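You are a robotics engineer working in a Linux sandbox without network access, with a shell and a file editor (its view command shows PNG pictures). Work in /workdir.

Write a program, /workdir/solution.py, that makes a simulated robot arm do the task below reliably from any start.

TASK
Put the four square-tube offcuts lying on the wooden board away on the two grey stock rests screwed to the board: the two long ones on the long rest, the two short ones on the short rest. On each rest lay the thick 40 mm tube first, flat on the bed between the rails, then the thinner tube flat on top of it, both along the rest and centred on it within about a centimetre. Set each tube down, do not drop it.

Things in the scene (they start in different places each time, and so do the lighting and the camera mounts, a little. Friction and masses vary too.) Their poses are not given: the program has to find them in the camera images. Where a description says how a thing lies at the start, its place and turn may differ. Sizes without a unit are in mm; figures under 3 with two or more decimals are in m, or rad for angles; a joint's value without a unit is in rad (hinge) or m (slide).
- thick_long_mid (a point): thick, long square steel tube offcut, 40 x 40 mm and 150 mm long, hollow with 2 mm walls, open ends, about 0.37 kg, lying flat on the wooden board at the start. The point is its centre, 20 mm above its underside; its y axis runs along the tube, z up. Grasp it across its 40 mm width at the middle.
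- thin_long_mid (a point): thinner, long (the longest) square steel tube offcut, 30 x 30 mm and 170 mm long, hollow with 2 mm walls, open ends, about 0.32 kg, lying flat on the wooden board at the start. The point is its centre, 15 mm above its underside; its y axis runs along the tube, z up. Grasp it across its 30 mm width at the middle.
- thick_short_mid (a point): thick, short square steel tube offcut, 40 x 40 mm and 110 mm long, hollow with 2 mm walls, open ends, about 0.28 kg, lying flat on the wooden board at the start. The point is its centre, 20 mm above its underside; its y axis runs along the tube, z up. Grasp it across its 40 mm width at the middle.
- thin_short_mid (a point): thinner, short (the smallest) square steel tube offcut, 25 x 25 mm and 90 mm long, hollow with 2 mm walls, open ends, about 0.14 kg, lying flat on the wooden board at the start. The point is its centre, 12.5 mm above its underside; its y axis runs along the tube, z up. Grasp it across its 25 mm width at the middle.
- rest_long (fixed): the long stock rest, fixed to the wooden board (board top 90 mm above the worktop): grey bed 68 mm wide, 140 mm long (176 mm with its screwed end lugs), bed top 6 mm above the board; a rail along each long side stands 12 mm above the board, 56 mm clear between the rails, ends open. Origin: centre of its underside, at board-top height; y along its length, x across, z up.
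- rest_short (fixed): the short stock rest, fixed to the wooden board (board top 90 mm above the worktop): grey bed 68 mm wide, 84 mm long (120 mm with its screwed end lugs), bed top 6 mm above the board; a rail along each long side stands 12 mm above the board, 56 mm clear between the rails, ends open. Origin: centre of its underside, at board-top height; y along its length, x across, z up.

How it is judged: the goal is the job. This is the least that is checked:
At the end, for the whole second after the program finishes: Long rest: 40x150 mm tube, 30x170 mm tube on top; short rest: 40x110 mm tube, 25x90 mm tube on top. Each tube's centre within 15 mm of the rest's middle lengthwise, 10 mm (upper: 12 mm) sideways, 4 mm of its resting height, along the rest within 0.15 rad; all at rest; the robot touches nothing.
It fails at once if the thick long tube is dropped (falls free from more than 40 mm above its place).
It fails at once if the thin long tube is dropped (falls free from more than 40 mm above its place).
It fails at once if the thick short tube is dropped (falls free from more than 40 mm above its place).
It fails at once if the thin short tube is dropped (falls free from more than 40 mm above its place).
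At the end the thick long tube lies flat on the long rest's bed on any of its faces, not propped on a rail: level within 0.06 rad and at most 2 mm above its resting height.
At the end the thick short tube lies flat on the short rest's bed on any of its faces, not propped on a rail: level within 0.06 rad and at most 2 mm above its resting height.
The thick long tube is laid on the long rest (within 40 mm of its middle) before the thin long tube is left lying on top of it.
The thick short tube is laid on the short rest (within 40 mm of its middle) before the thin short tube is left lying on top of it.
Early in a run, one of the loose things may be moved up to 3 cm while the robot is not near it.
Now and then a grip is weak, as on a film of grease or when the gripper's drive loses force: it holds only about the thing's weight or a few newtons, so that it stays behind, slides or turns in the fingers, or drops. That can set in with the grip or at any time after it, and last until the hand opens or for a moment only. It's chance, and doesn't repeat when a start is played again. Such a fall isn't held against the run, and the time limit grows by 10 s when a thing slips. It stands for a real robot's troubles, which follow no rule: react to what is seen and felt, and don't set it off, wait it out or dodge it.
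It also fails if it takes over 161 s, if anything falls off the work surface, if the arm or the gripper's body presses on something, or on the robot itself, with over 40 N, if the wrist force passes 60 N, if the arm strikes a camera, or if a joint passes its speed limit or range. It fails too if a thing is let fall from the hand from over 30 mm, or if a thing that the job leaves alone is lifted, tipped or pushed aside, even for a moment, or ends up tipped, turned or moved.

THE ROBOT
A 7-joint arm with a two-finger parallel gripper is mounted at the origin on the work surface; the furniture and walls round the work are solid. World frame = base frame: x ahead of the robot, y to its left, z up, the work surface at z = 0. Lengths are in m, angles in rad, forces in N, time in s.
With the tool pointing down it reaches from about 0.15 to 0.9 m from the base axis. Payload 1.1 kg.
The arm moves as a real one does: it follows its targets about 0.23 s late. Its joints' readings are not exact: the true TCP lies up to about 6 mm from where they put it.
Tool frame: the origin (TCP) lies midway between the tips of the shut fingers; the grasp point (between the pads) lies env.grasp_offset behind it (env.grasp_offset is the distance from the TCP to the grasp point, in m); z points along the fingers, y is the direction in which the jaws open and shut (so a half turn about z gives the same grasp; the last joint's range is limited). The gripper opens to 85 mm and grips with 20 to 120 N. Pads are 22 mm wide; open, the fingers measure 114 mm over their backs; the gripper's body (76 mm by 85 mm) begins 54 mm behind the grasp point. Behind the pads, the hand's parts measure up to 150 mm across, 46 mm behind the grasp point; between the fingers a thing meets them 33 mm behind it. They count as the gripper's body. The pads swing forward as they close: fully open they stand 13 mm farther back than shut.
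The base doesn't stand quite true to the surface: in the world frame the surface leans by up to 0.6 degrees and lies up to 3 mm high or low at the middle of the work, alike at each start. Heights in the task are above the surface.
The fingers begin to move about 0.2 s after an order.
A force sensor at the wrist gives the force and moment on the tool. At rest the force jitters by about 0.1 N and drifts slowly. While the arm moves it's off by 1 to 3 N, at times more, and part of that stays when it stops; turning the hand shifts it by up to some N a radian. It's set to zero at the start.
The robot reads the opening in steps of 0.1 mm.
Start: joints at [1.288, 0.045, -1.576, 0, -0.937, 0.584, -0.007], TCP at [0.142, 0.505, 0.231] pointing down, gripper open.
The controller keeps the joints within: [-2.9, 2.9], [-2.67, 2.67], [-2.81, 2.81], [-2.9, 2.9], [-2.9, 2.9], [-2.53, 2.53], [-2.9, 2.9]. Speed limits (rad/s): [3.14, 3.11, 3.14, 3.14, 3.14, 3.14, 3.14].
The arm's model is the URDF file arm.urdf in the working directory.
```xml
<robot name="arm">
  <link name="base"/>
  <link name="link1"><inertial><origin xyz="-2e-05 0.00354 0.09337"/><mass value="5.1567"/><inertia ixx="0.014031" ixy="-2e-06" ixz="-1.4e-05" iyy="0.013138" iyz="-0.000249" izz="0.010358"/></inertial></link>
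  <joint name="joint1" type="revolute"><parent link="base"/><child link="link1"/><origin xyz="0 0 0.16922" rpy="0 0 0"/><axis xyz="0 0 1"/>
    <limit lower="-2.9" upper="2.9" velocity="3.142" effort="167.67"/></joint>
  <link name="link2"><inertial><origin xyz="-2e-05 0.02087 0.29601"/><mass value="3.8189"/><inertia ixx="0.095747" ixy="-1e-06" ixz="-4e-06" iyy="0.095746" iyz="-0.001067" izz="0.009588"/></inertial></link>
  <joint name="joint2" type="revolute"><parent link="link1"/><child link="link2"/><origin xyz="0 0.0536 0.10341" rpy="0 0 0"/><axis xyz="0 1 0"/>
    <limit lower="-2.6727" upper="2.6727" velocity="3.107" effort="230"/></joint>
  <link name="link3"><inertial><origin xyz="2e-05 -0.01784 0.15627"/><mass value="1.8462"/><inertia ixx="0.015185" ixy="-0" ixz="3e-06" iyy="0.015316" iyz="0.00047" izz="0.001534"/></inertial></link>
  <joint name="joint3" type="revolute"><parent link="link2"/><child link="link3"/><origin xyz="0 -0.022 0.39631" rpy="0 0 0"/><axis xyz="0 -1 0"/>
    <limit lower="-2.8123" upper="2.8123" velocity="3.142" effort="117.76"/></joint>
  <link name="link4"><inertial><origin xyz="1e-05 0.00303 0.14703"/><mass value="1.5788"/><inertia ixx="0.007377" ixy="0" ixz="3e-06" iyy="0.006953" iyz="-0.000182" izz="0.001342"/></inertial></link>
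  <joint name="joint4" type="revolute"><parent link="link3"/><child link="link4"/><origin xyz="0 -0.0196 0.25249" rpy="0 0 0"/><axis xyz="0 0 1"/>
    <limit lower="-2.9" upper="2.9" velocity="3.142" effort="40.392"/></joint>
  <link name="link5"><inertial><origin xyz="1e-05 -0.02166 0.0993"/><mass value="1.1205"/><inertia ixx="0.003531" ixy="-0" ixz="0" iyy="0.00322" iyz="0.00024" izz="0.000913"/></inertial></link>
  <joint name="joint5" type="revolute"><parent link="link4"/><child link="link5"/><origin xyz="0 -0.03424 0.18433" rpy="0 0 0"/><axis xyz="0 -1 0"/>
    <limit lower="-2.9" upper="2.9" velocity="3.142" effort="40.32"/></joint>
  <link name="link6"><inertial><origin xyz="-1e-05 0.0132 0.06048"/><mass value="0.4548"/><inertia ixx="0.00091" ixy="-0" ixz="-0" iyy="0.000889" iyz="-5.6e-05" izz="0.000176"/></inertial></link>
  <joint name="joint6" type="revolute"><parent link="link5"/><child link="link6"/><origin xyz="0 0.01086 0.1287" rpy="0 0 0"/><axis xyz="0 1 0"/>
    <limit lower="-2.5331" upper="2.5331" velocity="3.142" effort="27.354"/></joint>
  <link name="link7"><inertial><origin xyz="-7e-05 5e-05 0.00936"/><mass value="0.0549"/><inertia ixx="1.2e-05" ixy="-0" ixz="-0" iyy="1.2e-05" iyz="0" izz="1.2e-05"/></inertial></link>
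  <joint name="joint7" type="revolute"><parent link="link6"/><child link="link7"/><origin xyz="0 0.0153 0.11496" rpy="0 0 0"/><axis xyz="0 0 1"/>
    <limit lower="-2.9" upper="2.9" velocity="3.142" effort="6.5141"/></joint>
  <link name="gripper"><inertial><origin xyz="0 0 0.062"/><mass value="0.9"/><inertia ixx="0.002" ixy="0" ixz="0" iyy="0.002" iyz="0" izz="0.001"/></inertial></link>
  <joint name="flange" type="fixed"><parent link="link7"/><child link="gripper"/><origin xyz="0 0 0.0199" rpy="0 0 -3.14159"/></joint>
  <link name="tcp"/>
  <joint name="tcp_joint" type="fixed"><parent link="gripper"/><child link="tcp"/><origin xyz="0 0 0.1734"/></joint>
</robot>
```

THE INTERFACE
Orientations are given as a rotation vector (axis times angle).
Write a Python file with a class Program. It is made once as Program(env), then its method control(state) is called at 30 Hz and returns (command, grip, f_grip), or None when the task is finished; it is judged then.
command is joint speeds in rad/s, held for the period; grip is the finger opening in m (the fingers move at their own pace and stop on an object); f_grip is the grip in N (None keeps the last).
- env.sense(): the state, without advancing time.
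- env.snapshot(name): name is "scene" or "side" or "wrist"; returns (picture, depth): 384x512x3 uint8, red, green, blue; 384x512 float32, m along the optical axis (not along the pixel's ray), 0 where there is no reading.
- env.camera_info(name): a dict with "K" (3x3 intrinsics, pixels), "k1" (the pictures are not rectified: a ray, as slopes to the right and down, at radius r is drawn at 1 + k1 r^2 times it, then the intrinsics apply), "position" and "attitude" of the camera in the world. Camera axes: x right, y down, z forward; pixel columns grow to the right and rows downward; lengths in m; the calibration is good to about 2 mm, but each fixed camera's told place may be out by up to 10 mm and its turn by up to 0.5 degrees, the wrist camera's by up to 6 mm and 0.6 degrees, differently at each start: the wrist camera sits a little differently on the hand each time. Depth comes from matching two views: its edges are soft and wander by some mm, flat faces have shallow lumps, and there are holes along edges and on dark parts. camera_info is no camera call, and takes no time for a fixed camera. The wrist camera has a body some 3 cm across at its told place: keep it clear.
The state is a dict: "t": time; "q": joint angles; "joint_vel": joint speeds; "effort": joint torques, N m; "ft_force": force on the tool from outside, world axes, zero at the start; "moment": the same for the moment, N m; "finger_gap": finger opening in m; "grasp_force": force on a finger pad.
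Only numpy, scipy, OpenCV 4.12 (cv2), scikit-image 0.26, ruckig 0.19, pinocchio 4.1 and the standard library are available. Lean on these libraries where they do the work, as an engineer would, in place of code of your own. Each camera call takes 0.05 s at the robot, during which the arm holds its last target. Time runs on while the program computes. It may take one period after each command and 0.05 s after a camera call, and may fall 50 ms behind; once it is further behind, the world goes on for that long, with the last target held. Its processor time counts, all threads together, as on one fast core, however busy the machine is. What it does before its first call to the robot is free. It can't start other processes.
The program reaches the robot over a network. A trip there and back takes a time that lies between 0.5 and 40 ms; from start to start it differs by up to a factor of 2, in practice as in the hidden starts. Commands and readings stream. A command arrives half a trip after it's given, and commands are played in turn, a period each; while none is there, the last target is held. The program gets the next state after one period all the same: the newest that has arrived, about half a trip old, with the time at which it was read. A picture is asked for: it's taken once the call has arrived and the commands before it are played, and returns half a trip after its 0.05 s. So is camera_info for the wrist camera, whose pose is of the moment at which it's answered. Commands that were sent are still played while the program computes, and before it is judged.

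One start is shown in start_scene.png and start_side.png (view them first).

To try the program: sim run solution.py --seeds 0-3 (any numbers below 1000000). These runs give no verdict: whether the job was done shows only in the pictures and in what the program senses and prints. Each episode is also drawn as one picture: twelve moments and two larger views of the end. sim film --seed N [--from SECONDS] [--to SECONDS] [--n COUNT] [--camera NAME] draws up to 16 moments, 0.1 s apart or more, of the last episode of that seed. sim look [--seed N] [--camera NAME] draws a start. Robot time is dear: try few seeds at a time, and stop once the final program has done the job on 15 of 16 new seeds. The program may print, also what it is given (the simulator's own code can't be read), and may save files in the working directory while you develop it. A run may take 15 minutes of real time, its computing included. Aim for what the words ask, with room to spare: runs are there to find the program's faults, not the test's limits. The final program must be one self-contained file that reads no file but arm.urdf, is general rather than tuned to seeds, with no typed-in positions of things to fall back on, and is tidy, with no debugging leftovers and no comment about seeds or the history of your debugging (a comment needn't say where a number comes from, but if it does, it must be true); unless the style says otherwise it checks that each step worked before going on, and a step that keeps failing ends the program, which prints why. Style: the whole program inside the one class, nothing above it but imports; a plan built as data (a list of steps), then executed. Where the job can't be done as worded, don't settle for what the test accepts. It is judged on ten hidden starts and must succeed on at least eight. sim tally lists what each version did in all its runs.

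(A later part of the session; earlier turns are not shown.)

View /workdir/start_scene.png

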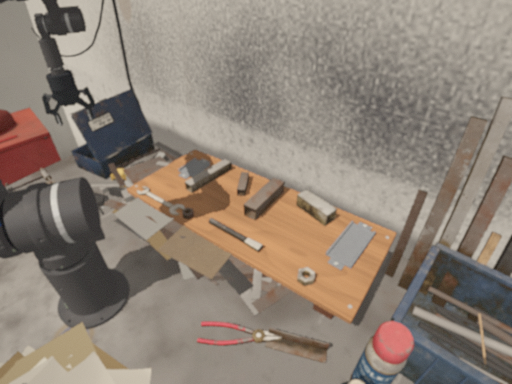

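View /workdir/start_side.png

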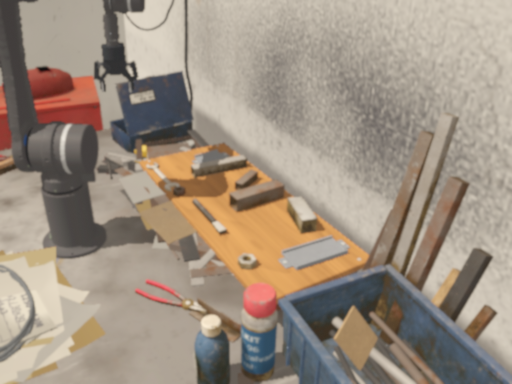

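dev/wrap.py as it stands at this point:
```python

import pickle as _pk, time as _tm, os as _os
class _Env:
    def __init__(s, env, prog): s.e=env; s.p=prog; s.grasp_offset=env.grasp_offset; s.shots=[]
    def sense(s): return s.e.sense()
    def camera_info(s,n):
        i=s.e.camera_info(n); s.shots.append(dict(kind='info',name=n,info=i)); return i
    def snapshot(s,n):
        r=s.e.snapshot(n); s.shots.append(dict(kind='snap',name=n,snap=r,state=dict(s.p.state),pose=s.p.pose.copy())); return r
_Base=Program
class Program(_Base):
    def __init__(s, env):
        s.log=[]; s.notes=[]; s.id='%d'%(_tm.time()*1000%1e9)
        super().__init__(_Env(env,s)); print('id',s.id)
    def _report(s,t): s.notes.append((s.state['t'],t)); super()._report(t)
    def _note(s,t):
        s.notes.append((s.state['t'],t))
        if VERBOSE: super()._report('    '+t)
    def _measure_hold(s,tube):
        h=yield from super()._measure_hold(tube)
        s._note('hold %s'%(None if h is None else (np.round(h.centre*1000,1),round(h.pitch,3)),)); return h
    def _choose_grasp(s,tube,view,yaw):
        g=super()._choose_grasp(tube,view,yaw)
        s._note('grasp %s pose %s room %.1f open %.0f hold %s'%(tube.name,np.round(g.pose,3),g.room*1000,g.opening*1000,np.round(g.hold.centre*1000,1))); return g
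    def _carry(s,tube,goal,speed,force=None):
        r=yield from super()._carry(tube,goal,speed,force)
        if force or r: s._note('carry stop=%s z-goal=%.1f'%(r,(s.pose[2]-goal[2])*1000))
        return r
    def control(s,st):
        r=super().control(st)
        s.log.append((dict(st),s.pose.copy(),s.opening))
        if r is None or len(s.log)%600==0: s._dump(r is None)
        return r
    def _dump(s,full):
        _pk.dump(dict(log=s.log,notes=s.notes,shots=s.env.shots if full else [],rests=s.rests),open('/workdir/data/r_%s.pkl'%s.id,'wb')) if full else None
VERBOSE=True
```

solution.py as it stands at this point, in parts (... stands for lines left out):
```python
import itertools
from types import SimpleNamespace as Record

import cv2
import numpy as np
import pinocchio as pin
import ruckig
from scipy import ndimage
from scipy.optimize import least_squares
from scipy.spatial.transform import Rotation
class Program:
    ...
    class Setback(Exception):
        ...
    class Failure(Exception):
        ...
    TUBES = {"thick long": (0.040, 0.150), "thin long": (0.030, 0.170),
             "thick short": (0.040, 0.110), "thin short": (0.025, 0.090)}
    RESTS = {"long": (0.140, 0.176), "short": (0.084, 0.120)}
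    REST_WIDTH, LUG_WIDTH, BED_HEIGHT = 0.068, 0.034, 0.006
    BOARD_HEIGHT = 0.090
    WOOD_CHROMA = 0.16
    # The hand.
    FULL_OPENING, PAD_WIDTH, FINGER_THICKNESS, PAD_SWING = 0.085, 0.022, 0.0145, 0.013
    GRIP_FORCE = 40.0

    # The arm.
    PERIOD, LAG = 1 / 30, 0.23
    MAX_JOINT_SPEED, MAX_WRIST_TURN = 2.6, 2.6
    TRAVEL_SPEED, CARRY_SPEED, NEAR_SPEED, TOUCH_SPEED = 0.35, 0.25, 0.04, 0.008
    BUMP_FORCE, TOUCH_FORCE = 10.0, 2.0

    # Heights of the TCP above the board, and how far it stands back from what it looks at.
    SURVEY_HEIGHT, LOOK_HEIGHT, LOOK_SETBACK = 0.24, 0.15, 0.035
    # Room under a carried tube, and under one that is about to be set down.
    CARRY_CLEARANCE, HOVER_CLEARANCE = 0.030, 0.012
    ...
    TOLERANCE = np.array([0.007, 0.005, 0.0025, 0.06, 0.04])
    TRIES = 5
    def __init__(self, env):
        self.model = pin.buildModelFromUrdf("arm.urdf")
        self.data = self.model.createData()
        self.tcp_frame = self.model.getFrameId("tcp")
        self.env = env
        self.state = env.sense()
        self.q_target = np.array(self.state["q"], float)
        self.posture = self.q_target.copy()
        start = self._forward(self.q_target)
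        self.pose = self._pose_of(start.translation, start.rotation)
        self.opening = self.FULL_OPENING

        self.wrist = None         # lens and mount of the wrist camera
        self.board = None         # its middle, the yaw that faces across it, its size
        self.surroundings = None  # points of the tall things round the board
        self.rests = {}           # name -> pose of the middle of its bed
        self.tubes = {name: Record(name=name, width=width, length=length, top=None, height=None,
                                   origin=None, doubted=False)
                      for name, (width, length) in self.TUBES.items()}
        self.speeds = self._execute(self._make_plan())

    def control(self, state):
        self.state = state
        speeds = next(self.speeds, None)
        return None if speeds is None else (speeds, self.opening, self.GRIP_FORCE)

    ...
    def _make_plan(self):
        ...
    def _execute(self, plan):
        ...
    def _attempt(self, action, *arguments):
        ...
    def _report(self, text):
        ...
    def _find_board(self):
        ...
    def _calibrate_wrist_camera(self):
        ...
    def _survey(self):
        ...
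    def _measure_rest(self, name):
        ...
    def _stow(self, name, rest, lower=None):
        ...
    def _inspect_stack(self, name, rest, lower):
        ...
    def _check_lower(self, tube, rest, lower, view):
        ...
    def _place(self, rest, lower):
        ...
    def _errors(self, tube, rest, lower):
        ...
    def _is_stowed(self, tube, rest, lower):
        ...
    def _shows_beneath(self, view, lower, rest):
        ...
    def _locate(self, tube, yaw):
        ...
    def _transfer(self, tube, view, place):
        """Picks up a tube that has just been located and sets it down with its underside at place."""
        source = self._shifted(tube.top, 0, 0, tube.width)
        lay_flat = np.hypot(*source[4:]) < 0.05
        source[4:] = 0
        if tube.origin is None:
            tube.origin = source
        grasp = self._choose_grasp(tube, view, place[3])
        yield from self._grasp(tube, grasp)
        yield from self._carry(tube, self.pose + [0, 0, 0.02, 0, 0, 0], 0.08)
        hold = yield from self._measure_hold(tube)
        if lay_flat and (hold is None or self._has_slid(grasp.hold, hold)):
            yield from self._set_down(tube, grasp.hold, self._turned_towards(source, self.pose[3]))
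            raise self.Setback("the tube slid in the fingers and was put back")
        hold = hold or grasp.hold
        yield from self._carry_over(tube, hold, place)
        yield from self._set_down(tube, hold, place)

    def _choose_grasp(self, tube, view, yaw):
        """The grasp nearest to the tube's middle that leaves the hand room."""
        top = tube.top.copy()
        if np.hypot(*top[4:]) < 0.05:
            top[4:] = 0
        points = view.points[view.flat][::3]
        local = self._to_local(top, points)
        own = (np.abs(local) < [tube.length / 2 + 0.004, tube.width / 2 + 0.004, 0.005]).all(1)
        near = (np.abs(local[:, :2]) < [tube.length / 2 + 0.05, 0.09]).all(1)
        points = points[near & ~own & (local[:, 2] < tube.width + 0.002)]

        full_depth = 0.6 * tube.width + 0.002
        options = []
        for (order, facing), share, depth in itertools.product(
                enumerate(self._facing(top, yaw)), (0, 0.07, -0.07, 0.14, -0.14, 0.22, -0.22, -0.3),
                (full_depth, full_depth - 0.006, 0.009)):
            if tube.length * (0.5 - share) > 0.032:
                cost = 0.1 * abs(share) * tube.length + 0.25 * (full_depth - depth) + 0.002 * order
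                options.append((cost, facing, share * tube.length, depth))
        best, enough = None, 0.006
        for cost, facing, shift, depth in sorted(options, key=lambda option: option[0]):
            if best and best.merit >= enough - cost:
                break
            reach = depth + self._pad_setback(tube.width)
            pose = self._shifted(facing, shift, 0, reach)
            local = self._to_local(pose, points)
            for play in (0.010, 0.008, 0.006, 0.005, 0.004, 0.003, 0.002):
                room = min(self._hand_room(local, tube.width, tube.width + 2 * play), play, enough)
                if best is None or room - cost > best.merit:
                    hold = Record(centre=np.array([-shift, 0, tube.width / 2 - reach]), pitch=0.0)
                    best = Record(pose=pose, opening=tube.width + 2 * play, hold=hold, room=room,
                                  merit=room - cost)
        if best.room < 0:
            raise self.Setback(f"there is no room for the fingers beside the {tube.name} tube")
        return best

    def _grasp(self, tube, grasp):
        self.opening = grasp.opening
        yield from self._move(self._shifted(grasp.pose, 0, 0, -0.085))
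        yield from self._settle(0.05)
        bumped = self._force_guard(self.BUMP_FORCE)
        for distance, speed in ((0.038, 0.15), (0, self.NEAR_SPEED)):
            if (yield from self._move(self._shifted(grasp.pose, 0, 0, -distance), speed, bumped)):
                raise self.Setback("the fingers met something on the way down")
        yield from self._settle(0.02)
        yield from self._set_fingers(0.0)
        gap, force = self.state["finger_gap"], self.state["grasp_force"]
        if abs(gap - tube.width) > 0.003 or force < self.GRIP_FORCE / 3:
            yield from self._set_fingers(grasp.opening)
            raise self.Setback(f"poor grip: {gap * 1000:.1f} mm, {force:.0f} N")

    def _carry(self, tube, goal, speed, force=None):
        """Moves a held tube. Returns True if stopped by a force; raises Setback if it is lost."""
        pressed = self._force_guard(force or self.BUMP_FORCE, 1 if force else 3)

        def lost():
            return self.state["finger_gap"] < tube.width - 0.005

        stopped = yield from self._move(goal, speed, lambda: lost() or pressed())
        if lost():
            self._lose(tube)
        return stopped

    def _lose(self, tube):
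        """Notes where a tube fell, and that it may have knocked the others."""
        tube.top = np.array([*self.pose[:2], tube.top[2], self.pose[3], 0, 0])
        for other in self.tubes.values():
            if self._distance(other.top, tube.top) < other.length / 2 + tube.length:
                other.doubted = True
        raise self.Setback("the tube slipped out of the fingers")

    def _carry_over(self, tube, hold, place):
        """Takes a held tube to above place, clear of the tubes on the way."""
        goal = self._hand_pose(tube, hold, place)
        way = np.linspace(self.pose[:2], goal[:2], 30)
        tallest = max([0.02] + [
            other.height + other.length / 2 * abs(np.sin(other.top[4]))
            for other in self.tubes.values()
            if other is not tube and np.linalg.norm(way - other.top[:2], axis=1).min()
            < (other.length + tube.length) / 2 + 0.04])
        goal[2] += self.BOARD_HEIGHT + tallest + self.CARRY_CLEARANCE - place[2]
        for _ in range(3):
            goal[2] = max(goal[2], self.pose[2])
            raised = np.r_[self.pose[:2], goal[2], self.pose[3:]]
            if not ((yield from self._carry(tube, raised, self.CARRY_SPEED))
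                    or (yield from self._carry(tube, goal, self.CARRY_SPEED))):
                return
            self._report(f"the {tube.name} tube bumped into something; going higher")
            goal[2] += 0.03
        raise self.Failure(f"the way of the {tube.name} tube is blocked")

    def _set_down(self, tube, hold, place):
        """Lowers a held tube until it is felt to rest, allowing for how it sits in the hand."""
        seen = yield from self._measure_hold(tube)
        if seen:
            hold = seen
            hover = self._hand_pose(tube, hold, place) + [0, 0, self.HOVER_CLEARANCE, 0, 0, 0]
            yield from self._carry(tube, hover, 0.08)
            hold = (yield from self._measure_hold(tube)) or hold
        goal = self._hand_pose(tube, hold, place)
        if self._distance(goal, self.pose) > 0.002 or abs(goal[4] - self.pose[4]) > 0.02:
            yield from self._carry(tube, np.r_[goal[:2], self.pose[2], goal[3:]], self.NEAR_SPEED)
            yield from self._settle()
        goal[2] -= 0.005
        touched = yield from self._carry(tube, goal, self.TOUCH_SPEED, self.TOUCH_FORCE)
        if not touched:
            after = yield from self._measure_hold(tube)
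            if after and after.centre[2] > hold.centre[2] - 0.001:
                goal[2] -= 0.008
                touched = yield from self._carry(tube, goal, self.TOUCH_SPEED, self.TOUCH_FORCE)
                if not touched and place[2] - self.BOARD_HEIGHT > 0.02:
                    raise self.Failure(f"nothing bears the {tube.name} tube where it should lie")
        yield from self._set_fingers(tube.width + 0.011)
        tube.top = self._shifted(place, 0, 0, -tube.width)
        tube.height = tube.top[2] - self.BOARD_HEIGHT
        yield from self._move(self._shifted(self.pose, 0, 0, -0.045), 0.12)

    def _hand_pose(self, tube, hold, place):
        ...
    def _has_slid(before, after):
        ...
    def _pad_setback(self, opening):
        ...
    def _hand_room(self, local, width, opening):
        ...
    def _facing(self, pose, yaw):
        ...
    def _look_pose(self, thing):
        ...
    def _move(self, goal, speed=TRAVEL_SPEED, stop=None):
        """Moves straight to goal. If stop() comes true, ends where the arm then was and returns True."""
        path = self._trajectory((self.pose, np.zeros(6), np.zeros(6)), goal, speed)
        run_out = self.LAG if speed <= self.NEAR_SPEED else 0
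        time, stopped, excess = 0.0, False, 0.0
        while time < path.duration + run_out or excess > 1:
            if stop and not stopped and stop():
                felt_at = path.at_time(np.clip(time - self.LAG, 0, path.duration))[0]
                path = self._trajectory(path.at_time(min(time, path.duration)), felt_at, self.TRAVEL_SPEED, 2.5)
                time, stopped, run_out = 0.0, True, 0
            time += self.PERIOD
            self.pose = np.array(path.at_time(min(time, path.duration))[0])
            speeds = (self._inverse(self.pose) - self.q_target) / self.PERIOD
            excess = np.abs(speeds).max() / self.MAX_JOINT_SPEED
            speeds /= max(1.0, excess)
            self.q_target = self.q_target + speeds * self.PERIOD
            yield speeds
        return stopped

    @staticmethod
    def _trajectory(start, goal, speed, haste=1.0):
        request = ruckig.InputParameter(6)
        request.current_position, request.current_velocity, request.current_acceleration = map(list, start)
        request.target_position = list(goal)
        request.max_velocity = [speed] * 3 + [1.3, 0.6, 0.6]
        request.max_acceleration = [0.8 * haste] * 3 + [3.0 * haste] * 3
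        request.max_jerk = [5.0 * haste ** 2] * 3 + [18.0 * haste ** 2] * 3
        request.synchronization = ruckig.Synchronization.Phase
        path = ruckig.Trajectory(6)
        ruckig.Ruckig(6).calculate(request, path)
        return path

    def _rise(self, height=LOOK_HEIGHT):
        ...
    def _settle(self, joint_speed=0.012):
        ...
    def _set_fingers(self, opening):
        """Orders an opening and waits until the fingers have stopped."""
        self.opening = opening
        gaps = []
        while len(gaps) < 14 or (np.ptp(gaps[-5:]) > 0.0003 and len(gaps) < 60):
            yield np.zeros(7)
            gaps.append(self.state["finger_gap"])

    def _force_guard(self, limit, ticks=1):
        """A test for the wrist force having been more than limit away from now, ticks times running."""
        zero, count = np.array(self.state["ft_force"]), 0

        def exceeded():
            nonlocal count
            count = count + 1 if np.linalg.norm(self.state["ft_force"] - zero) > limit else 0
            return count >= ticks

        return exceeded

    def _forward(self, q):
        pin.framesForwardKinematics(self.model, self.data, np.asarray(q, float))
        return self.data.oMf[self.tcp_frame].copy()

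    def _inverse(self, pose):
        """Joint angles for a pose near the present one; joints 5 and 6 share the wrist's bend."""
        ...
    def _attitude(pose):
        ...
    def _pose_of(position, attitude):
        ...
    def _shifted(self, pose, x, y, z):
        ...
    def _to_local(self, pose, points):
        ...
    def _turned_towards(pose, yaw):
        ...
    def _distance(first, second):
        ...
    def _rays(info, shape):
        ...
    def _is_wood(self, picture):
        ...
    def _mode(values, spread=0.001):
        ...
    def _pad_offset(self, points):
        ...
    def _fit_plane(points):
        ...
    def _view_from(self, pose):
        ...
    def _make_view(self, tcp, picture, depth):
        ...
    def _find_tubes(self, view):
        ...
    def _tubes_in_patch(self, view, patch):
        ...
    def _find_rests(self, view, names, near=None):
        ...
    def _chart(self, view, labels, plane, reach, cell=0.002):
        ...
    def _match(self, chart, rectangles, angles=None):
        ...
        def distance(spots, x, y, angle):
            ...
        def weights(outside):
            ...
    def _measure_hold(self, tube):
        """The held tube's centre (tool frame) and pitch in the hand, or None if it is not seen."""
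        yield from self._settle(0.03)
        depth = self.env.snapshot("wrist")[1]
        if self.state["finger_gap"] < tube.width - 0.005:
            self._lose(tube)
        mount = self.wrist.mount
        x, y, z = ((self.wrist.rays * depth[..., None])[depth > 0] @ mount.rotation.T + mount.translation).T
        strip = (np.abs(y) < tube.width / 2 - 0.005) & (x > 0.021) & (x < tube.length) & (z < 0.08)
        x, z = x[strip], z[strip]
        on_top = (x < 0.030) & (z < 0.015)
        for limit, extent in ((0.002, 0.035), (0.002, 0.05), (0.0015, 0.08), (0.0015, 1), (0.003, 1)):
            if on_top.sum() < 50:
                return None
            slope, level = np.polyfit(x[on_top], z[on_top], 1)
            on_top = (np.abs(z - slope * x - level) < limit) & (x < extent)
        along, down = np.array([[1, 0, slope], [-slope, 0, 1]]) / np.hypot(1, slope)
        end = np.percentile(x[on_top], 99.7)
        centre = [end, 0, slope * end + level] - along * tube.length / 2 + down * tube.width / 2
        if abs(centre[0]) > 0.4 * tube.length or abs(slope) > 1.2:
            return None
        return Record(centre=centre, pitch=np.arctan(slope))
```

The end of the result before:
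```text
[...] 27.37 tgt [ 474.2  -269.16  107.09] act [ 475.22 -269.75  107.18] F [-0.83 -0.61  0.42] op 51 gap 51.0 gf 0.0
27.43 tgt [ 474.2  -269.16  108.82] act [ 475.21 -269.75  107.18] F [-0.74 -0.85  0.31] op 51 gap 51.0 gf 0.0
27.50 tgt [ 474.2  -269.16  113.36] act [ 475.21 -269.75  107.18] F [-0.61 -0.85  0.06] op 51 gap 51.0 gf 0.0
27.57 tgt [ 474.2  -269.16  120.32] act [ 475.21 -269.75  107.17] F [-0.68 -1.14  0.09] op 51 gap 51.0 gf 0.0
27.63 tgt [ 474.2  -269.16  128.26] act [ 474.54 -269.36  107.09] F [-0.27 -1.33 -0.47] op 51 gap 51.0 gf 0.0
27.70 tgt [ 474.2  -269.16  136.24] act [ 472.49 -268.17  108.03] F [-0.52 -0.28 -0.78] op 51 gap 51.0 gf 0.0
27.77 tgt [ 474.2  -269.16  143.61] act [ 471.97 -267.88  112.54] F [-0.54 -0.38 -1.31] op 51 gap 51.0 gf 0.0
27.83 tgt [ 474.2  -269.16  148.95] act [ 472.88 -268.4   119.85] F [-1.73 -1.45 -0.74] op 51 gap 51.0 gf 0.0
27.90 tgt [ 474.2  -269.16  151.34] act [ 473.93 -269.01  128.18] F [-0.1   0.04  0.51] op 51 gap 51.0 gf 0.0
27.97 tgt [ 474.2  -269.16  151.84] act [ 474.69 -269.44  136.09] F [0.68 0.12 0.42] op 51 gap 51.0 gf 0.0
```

```bash
cd /workdir; python3 - <<'E'
s=open('solution.py').read()
def rep(a,b):
    global s
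    assert s.count(a)==1,(s.count(a),a)
    s=s.replace(a,b)
rep("import itertools\n","import itertools\nfrom collections import deque\n")
rep('''        self.q_target = np.array(self.state["q"], float)
''','''        self.forces = deque([self.state["ft_force"]], maxlen=5)
        self.q_target = np.array(self.state["q"], float)
''')
rep('''        self.state = state
''','''        self.state = state
        self.forces.append(state["ft_force"])
''')
rep('''        yield from self._carry(tube, self.pose + [0, 0, 0.02, 0, 0, 0], 0.08)
''','''        yield from self._carry(tube, self.pose + [0, 0, 0.018, 0, 0, 0], self.LIFT_SPEED)
''')
rep("TRAVEL_SPEED, CARRY_SPEED, NEAR_SPEED, TOUCH_SPEED = 0.35, 0.25, 0.04, 0.008","TRAVEL_SPEED, CARRY_SPEED, LIFT_SPEED, NEAR_SPEED, TOUCH_SPEED = 0.35, 0.25, 0.10, 0.04, 0.008")
rep("bumped = self._force_guard(self.BUMP_FORCE)","bumped = self._bump_guard()")
rep("((0.038, 0.15), (0, self.NEAR_SPEED))","((0.038, self.LIFT_SPEED), (0, self.NEAR_SPEED))")
a=s.index("    def _carry(self"); b=s.index("    def _lose(")
s=s[:a]+'''    def _carry(self, tube, goal, speed, stop=None):
        """Moves a held tube as _move does, but raises Setback if it leaves the fingers."""
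        stopped = yield from self._move(goal, speed, lambda: self._is_lost(tube) or (stop and stop()))
        if self._is_lost(tube):
            self._lose(tube)
        return stopped

    def _is_lost(self, tube):
        return self.state["finger_gap"] < tube.width - 0.005

'''+s[b:]
rep('''            if not ((yield from self._carry(tube, raised, self.CARRY_SPEED))
                    or (yield from self._carry(tube, goal, self.CARRY_SPEED))):
                return
''','''            yield from self._carry(tube, raised, self.CARRY_SPEED)
            if not (yield from self._carry(tube, goal, self.CARRY_SPEED, self._bump_guard())):
                return
''')
rep("yield from self._carry(tube, hover, 0.08)","yield from self._carry(tube, hover, 0.07, self._bump_guard())")
a=s.index("        goal[2] -= 0.005"); b=s.index("        yield from self._set_fingers(tube.width + 0.011)")
s=s[:a]+'''        if not (yield from self._touch_down(tube, goal - [0, 0, 0.005, 0, 0, 0])):
            # In a weak grip the tube is pushed up between the pads with hardly any force.
            after = yield from self._measure_hold(tube)
            if after is None or after.centre[2] > hold.centre[2] - 0.002:
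                if not (yield from self._touch_down(tube, goal - [0, 0, 0.013, 0, 0, 0])):
                    raise self.Failure(f"nothing bears the {tube.name} tube where it should lie")
'''+s[b:]
rep('''        yield from self._move(self._shifted(self.pose, 0, 0, -0.045), 0.12)
''','''        yield from self._move(self._shifted(self.pose, 0, 0, -0.045), self.LIFT_SPEED)

    def _touch_down(self, tube, lowest):
        """Creeps down until something bears the tube. Returns False if lowest is reached first."""
        hanging = np.mean(self.forces, axis=0)[2]
        while (yield from self._carry(tube, lowest, self.TOUCH_SPEED,
                                      lambda: self.state["ft_force"][2] > hanging + self.TOUCH_FORCE)):
            if np.mean(self.forces, axis=0)[2] > hanging + self.TOUCH_FORCE / 2:
                return True
        return False
''')
a=s.index("    def _force_guard("); b=s.index("    def _forward(")
s=s[:a]+'''    def _bump_guard(self):
        """A test for the wrist force being far from what it is now, two readings running."""
        zero = np.mean(self.forces, axis=0)
        return lambda: np.linalg.norm(np.array(self.forces)[-2:] - zero, axis=1).min() > self.BUMP_FORCE

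'''+s[b:]
rep('''        if self.state["finger_gap"] < tube.width - 0.005:
            self._lose(tube)
        mount''','''        if self._is_lost(tube):
            self._lose(tube)
        mount''')
rep("np.zeros(6), np.zeros(6)), goal, speed)","np.zeros(6), np.zeros(6)), goal, speed,\n                                1.0 if speed > self.LIFT_SPEED else 0.6)")
rep("def _trajectory(start, goal, speed, haste=1.0)","def _trajectory(start, goal, speed, haste)")
rep("cost = 0.1 * abs(share)","cost = 0.15 * abs(share)")
open('solution.py','w').write(s)
w=open('dev/wrap.py').read()
w=w.replace("if force or r: s._note","if r or speed<.01: s._note")
open('dev/wrap.py','w').write(w)
E
cat solution.py dev/wrap.py > dev/d.py; sim run dev/d.py --seeds 0,1,3,4
```

```text
seed 0: ran (79.31 s, 0.97 s of it while the program computed)
  peaks (forces smoothed over 0.04 s; joint_speed as a share of its limit): {'wrist_N': 14.59, 'joint_speed': 0.35}
  printed:
    id 215826967
    [ 15.0 s]     grasp thick long pose [ 0.528 -0.193  0.1    0.449  0.     0.   ] room 6.0 open 60 hold [-0.  0. -8.]
    [ 20.2 s]     hold (array([-1.2,  0. , -7.2]), np.float64(-0.006))
    [ 22.2 s]     hold (array([-1.2,  0. , -7.2]), np.float64(-0.006))
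    [ 23.7 s]     hold (array([-1.2,  0. , -7.2]), np.float64(-0.006))
    [ 25.8 s]     carry stop=True z-goal=4.5
    [ 28.4 s] thick long tube is in place: +1.7 mm along, -0.1 mm across, +0.1 mm high, turned +0.000, tilted 0.017
    [ 30.1 s]     grasp thick short pose [ 0.549 -0.094  0.101  0.325  0.     0.   ] room 6.0 open 60 hold [-0.  0. -8.]
    [ 35.3 s]     hold (array([-1.3,  0. , -7.1]), np.float64(-0.005))
    [ 38.2 s]     hold (array([-1.4,  0. , -7.1]), np.float64(-0.005))
    [ 39.5 s]     hold (array([-1.4,  0. , -7.2]), np.float64(-0.004))
    [ 41.6 s]     carry stop=True z-goal=4.5
    [ 44.2 s] thick short tube is in place: +2.2 mm along, -1.9 mm across, +0.1 mm high, turned +0.002, tilted 0.015
    [ 46.0 s]     grasp thin short pose [ 0.413  0.095  0.097 -0.463  0.     0.   ] room 6.0 open 45 hold [-0.   0.  -5.1]
    [ 51.1 s]     hold (array([-1.8,  0. , -4.3]), np.float64(0.001))
    [ 53.5 s]     hold (array([-1.7,  0. , -4.6]), np.float64(0.006))
    [ 54.5 s]     hold (array([-1.8,  0. , -4.5]), np.float64(0.004))
    [ 56.5 s]     carry stop=True z-goal=4.7
    [ 58.9 s] thin short tube is in place: +2.2 mm along, -1.7 mm across, +0.2 mm high, turned -0.000, tilted 0.020
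    [ 60.8 s]     grasp thin long pose [0.445 0.011 0.099 0.624 0.    0.   ] room 6.0 open 50 hold [-0.  0. -6.]
    [ 66.0 s]     hold (array([-1.9,  0. , -5.2]), np.float64(-0.007))
    [ 68.9 s]     hold (array([-1.9,  0. , -5.1]), np.float64(-0.007))
    [ 70.0 s]     hold (array([-1.9,  0. , -5.1]), np.float64(-0.007))
    [ 72.1 s]     carry stop=True z-goal=4.2
    [ 74.5 s] thin long tube is in place: +1.9 mm along, +0.0 mm across, +0.2 mm high, turned -0.000, tilted 0.014
    [ 77.8 s] done: all four tubes are stowed
seed 1: ran (86.87 s, 1.02 s of it while the program computed)
  peaks (forces smoothed over 0.04 s; joint_speed as a share of its limit): {'wrist_N': 14.56, 'joint_speed': 0.57}
  printed:
    id 215826971
    [ 13.6 s]     grasp thick long pose [ 0.522 -0.069  0.1    1.349  0.     0.   ] room 6.0 open 60 hold [-0.  0. -8.]
    [ 18.8 s]     hold (array([ 0.4,  0. , -7.9]), np.float64(-0.005))
    [ 21.3 s]     hold (array([ 0.4,  0. , -7.9]), np.float64(-0.005))
    [ 22.8 s]     hold (array([ 0.4,  0. , -7.9]), np.float64(-0.005))
    [ 24.8 s]     carry stop=True z-goal=5.0
    [ 27.4 s] thick long tube is in place: +2.4 mm along, +0.1 mm across, +0.3 mm high, turned +0.004, tilted 0.009
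    [ 28.8 s]     grasp thick short pose [0.362 0.229 0.102 0.445 0.    0.   ] room 6.0 open 60 hold [-0.  0. -8.]
    [ 33.9 s]     hold (array([-2. ,  0. , -7.6]), np.float64(-0.005))
    [ 37.1 s]     hold (array([-1.9,  0. , -7.6]), np.float64(-0.005))
    [ 38.7 s]     hold (array([-2.1,  0. , -7.5]), np.float64(-0.005))
    [ 40.7 s]     carry stop=True z-goal=5.2
    [ 43.3 s] thick short tube is in place: +1.3 mm along, +1.2 mm across, +0.3 mm high, turned +0.003, tilted 0.008
    [ 44.9 s]     grasp thin short pose [ 0.451 -0.008  0.096  0.928  0.     0.   ] room 6.0 open 45 hold [-0.   0.  -5.1]
    [ 50.1 s]     hold (array([-0.7,  0. , -5. ]), np.float64(-0.003))
    [ 52.0 s] stow thin short / short / thick short: the tube slipped out of the fingers
    [ 53.6 s]     grasp thin short pose [ 0.459 -0.015  0.096  0.933  0.     0.   ] room 6.0 open 45 hold [-0.   0.  -5.1]
    [ 58.8 s]     hold (array([-0.8,  0. , -5. ]), np.float64(-0.002))
    [ 61.1 s]     hold (array([-0.9,  0. , -5. ]), np.float64(-0.003))
    [ 62.1 s]     hold (array([-0.8,  0. , -4.9]), np.float64(-0.005))
    [ 64.2 s]     carry stop=True z-goal=4.9
    [ 66.5 s] thin short tube is in place: +1.6 mm along, +0.8 mm across, +0.4 mm high, turned +0.002, tilted 0.007
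    [ 68.3 s]     grasp thin long pose [ 0.553 -0.299  0.095  1.057  0.     0.   ] room 6.0 open 50 hold [-0.  0. -6.]
    [ 73.5 s]     hold (array([ 0.1,  0. , -6. ]), np.float64(-0.005))
    [ 77.1 s]     hold (array([ 0.1,  0. , -6. ]), np.float64(-0.006))
    [ 78.4 s]     hold (array([ 0.1,  0. , -6. ]), np.float64(-0.005))
    [ 80.5 s]     carry stop=True z-goal=5.0
    [ 82.8 s] thin long tube is in place: +1.7 mm along, +0.2 mm across, +0.4 mm high, turned +0.001, tilted 0.008
    [ 85.4 s] done: all four tubes are stowed
seed 3: ran (92.73 s, 1.15 s of it while the program computed)
  peaks (forces smoothed over 0.04 s; joint_speed as a share of its limit): {'wrist_N': 14.19, 'joint_speed': 0.32}
  printed:
    id 215826977
    [ 14.9 s]     grasp thick long pose [ 0.586 -0.242  0.099 -1.16   0.     0.   ] room 6.0 open 56 hold [-0.  0. -8.]
    [ 20.1 s]     hold (array([-1.5,  0. , -7.1]), np.float64(0.007))
    [ 23.7 s]     hold (array([-1.5,  0. , -7.1]), np.float64(0.007))
    [ 25.1 s]     hold (array([-1.5,  0. , -7.2]), np.float64(0.008))
    [ 27.2 s]     carry stop=True z-goal=4.8
    [ 29.8 s] thick long tube is in place: +3.0 mm along, -1.2 mm across, +0.0 mm high, turned +0.003, tilted 0.012
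    [ 31.3 s]     grasp thick short pose [0.411 0.131 0.102 0.349 0.    0.   ] room 6.0 open 60 hold [-0.  0. -8.]
    [ 36.5 s]     hold (array([-2.2,  0. , -2.8]), np.float64(-0.009))
    [ 36.8 s]     hold (array([-2.4,  0. , -2.8]), np.float64(-0.011))
    [ 37.5 s]     hold (array([-2.2,  0. , -2.8]), np.float64(-0.01))
    [ 39.6 s]     carry stop=True z-goal=4.5
    [ 41.0 s] stow thick short / short: the tube slid in the fingers and was put back
    [ 42.9 s]     grasp thick short pose [0.413 0.133 0.102 0.35  0.    0.   ] room 6.0 open 60 hold [-0.  0. -8.]
    [ 48.1 s]     hold (array([-1.7,  0. , -7.1]), np.float64(-0.006))
    [ 51.4 s]     hold (array([-1.6,  0. , -7.1]), np.float64(-0.004))
    [ 53.0 s]     hold (array([-1.7,  0. , -7. ]), np.float64(-0.005))
    [ 55.1 s]     carry stop=True z-goal=4.1
    [ 57.7 s] thick short tube is in place: +1.8 mm along, +0.8 mm across, +0.0 mm high, turned +0.001, tilted 0.012
    [ 59.4 s]     grasp thin short pose [ 0.546 -0.06   0.096  0.55   0.     0.   ] room 6.0 open 45 hold [-0.   0.  -5.1]
    [ 64.6 s]     hold (array([-1.1,  0. , -4.3]), np.float64(-0.007))
    [ 67.0 s]     hold (array([-1. ,  0. , -4.4]), np.float64(-0.006))
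    [ 68.1 s]     hold (array([-0.9,  0. , -4.5]), np.float64(-0.001))
    [ 70.2 s]     carry stop=True z-goal=4.3
    [ 72.6 s] thin short tube is in place: +2.0 mm along, +0.7 mm across, +0.1 mm high, turned -0.002, tilted 0.006
    [ 74.5 s]     grasp thin long pose [0.444 0.006 0.099 0.606 0.    0.   ] room 6.0 open 50 hold [-0.  0. -6.]
    [ 79.7 s]     hold (array([-1.6,  0. , -5.2]), np.float64(-0.005))
    [ 82.4 s]     hold (array([-1.6,  0. , -5.2]), np.float64(-0.005))
    [ 83.4 s]     hold (array([-1.5,  0. , -5.2]), np.float64(-0.005))
    [ 85.6 s]     carry stop=True z-goal=4.2
    [ 88.0 s] thin long tube is in place: +2.0 mm along, -1.0 mm across, +0.1 mm high, turned -0.001, tilted 0.014
    [ 91.2 s] done: all four tubes are stowed
seed 4: ran (98.61 s, 1.08 s of it while the program computed)
  peaks (forces smoothed over 0.04 s; joint_speed as a share of its limit): {'wrist_N': 16.04, 'joint_speed': 0.52}
  printed:
    id 215827046
    [ 15.4 s]     grasp thick long pose [0.447 0.143 0.102 1.06  0.    0.   ] room 6.0 open 60 hold [-0.  0. -8.]
    [ 20.6 s]     hold (array([-1.8,  0. ,  9.4]), np.float64(-0.005))
    [ 20.9 s]     hold (array([-1.4,  0. , 10. ]), np.float64(-0.002))
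    [ 21.8 s] stow thick long / long: the tube slipped out of the fingers
    [ 23.7 s]     grasp thick long pose [0.447 0.142 0.102 1.068 0.    0.   ] room 6.0 open 60 hold [-0.  0. -8.]
    [ 28.9 s]     hold (array([-1.6,  0. , -7.3]), np.float64(-0.005))
    [ 29.8 s] stow thick long / long: the tube slipped out of the fingers
    [ 31.6 s]     grasp thick long pose [0.449 0.143 0.102 1.061 0.    0.   ] room 6.0 open 60 hold [-0.  0. -8.]
    [ 36.8 s]     hold (array([-1.6,  0. , -7.5]), np.float64(-0.005))
    [ 40.2 s]     hold (array([-1.6,  0. , -7.4]), np.float64(-0.005))
    [ 41.7 s]     hold (array([-1.6,  0. , -7.5]), np.float64(-0.004))
    [ 43.8 s]     carry stop=True z-goal=4.7
    [ 46.3 s] thick long tube is in place: +1.9 mm along, +1.1 mm across, +0.2 mm high, turned +0.005, tilted 0.009
    [ 48.0 s]     grasp thick short pose [ 0.459 -0.151  0.1    0.042  0.     0.   ] room 6.0 open 60 hold [-0.  0. -8.]
    [ 53.2 s]     hold (array([-1.7,  0. , -7.3]), np.float64(-0.003))
    [ 56.1 s]     hold (array([-1.7,  0. , -7.4]), np.float64(-0.003))
    [ 57.4 s]     hold (array([-1.7,  0. , -7.4]), np.float64(-0.002))
    [ 59.5 s]     carry stop=True z-goal=4.7
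    [ 62.1 s] thick short tube is in place: +2.6 mm along, -1.0 mm across, +0.2 mm high, turned +0.001, tilted 0.009
    [ 64.5 s]     grasp thin short pose [ 0.545 -0.21   0.095  0.788  0.     0.   ] room 6.0 open 45 hold [-0.   0.  -5.1]
    [ 69.7 s]     hold (array([-0.8,  0. , -4.9]), np.float64(0.002))
    [ 73.0 s]     hold (array([-0.8,  0. , -4.9]), np.float64(-0.001))
    [ 74.0 s]     hold (array([-0.6,  0. , -4.7]), np.float64(-0.005))
    [ 76.1 s]     carry stop=True z-goal=4.6
    [ 78.5 s] thin short tube is in place: +1.9 mm along, -1.0 mm across, +0.2 mm high, turned -0.001, tilted 0.009
    [ 80.4 s]     grasp thin long pose [ 0.437 -0.019  0.098  0.785  0.     0.   ] room 6.0 open 50 hold [-0.  0. -6.]
    [ 85.6 s]     hold (array([-1.5,  0. , -5.6]), np.float64(-0.004))
    [ 88.4 s]     hold (array([-1.5,  0. , -5.4]), np.float64(-0.006))
    [ 89.4 s]     hold (array([-1.5,  0. , -5.5]), np.float64(-0.004))
    [ 91.5 s]     carry stop=True z-goal=4.5
    [ 93.9 s] thin long tube is in place: +1.4 mm along, +0.8 mm across, +0.3 mm high, turned +0.003, tilted 0.009
    [ 97.0 s] done: all four tubes are stowed
seed 0 drawn, picture: /workdir/pics/film_9_0.png
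seed 1 drawn, picture: /workdir/pics/film_9_1.png
seed 3 drawn, picture: /workdir/pics/film_9_3.png
seed 4 drawn, picture: /workdir/pics/film_9_4.png
4 run
```

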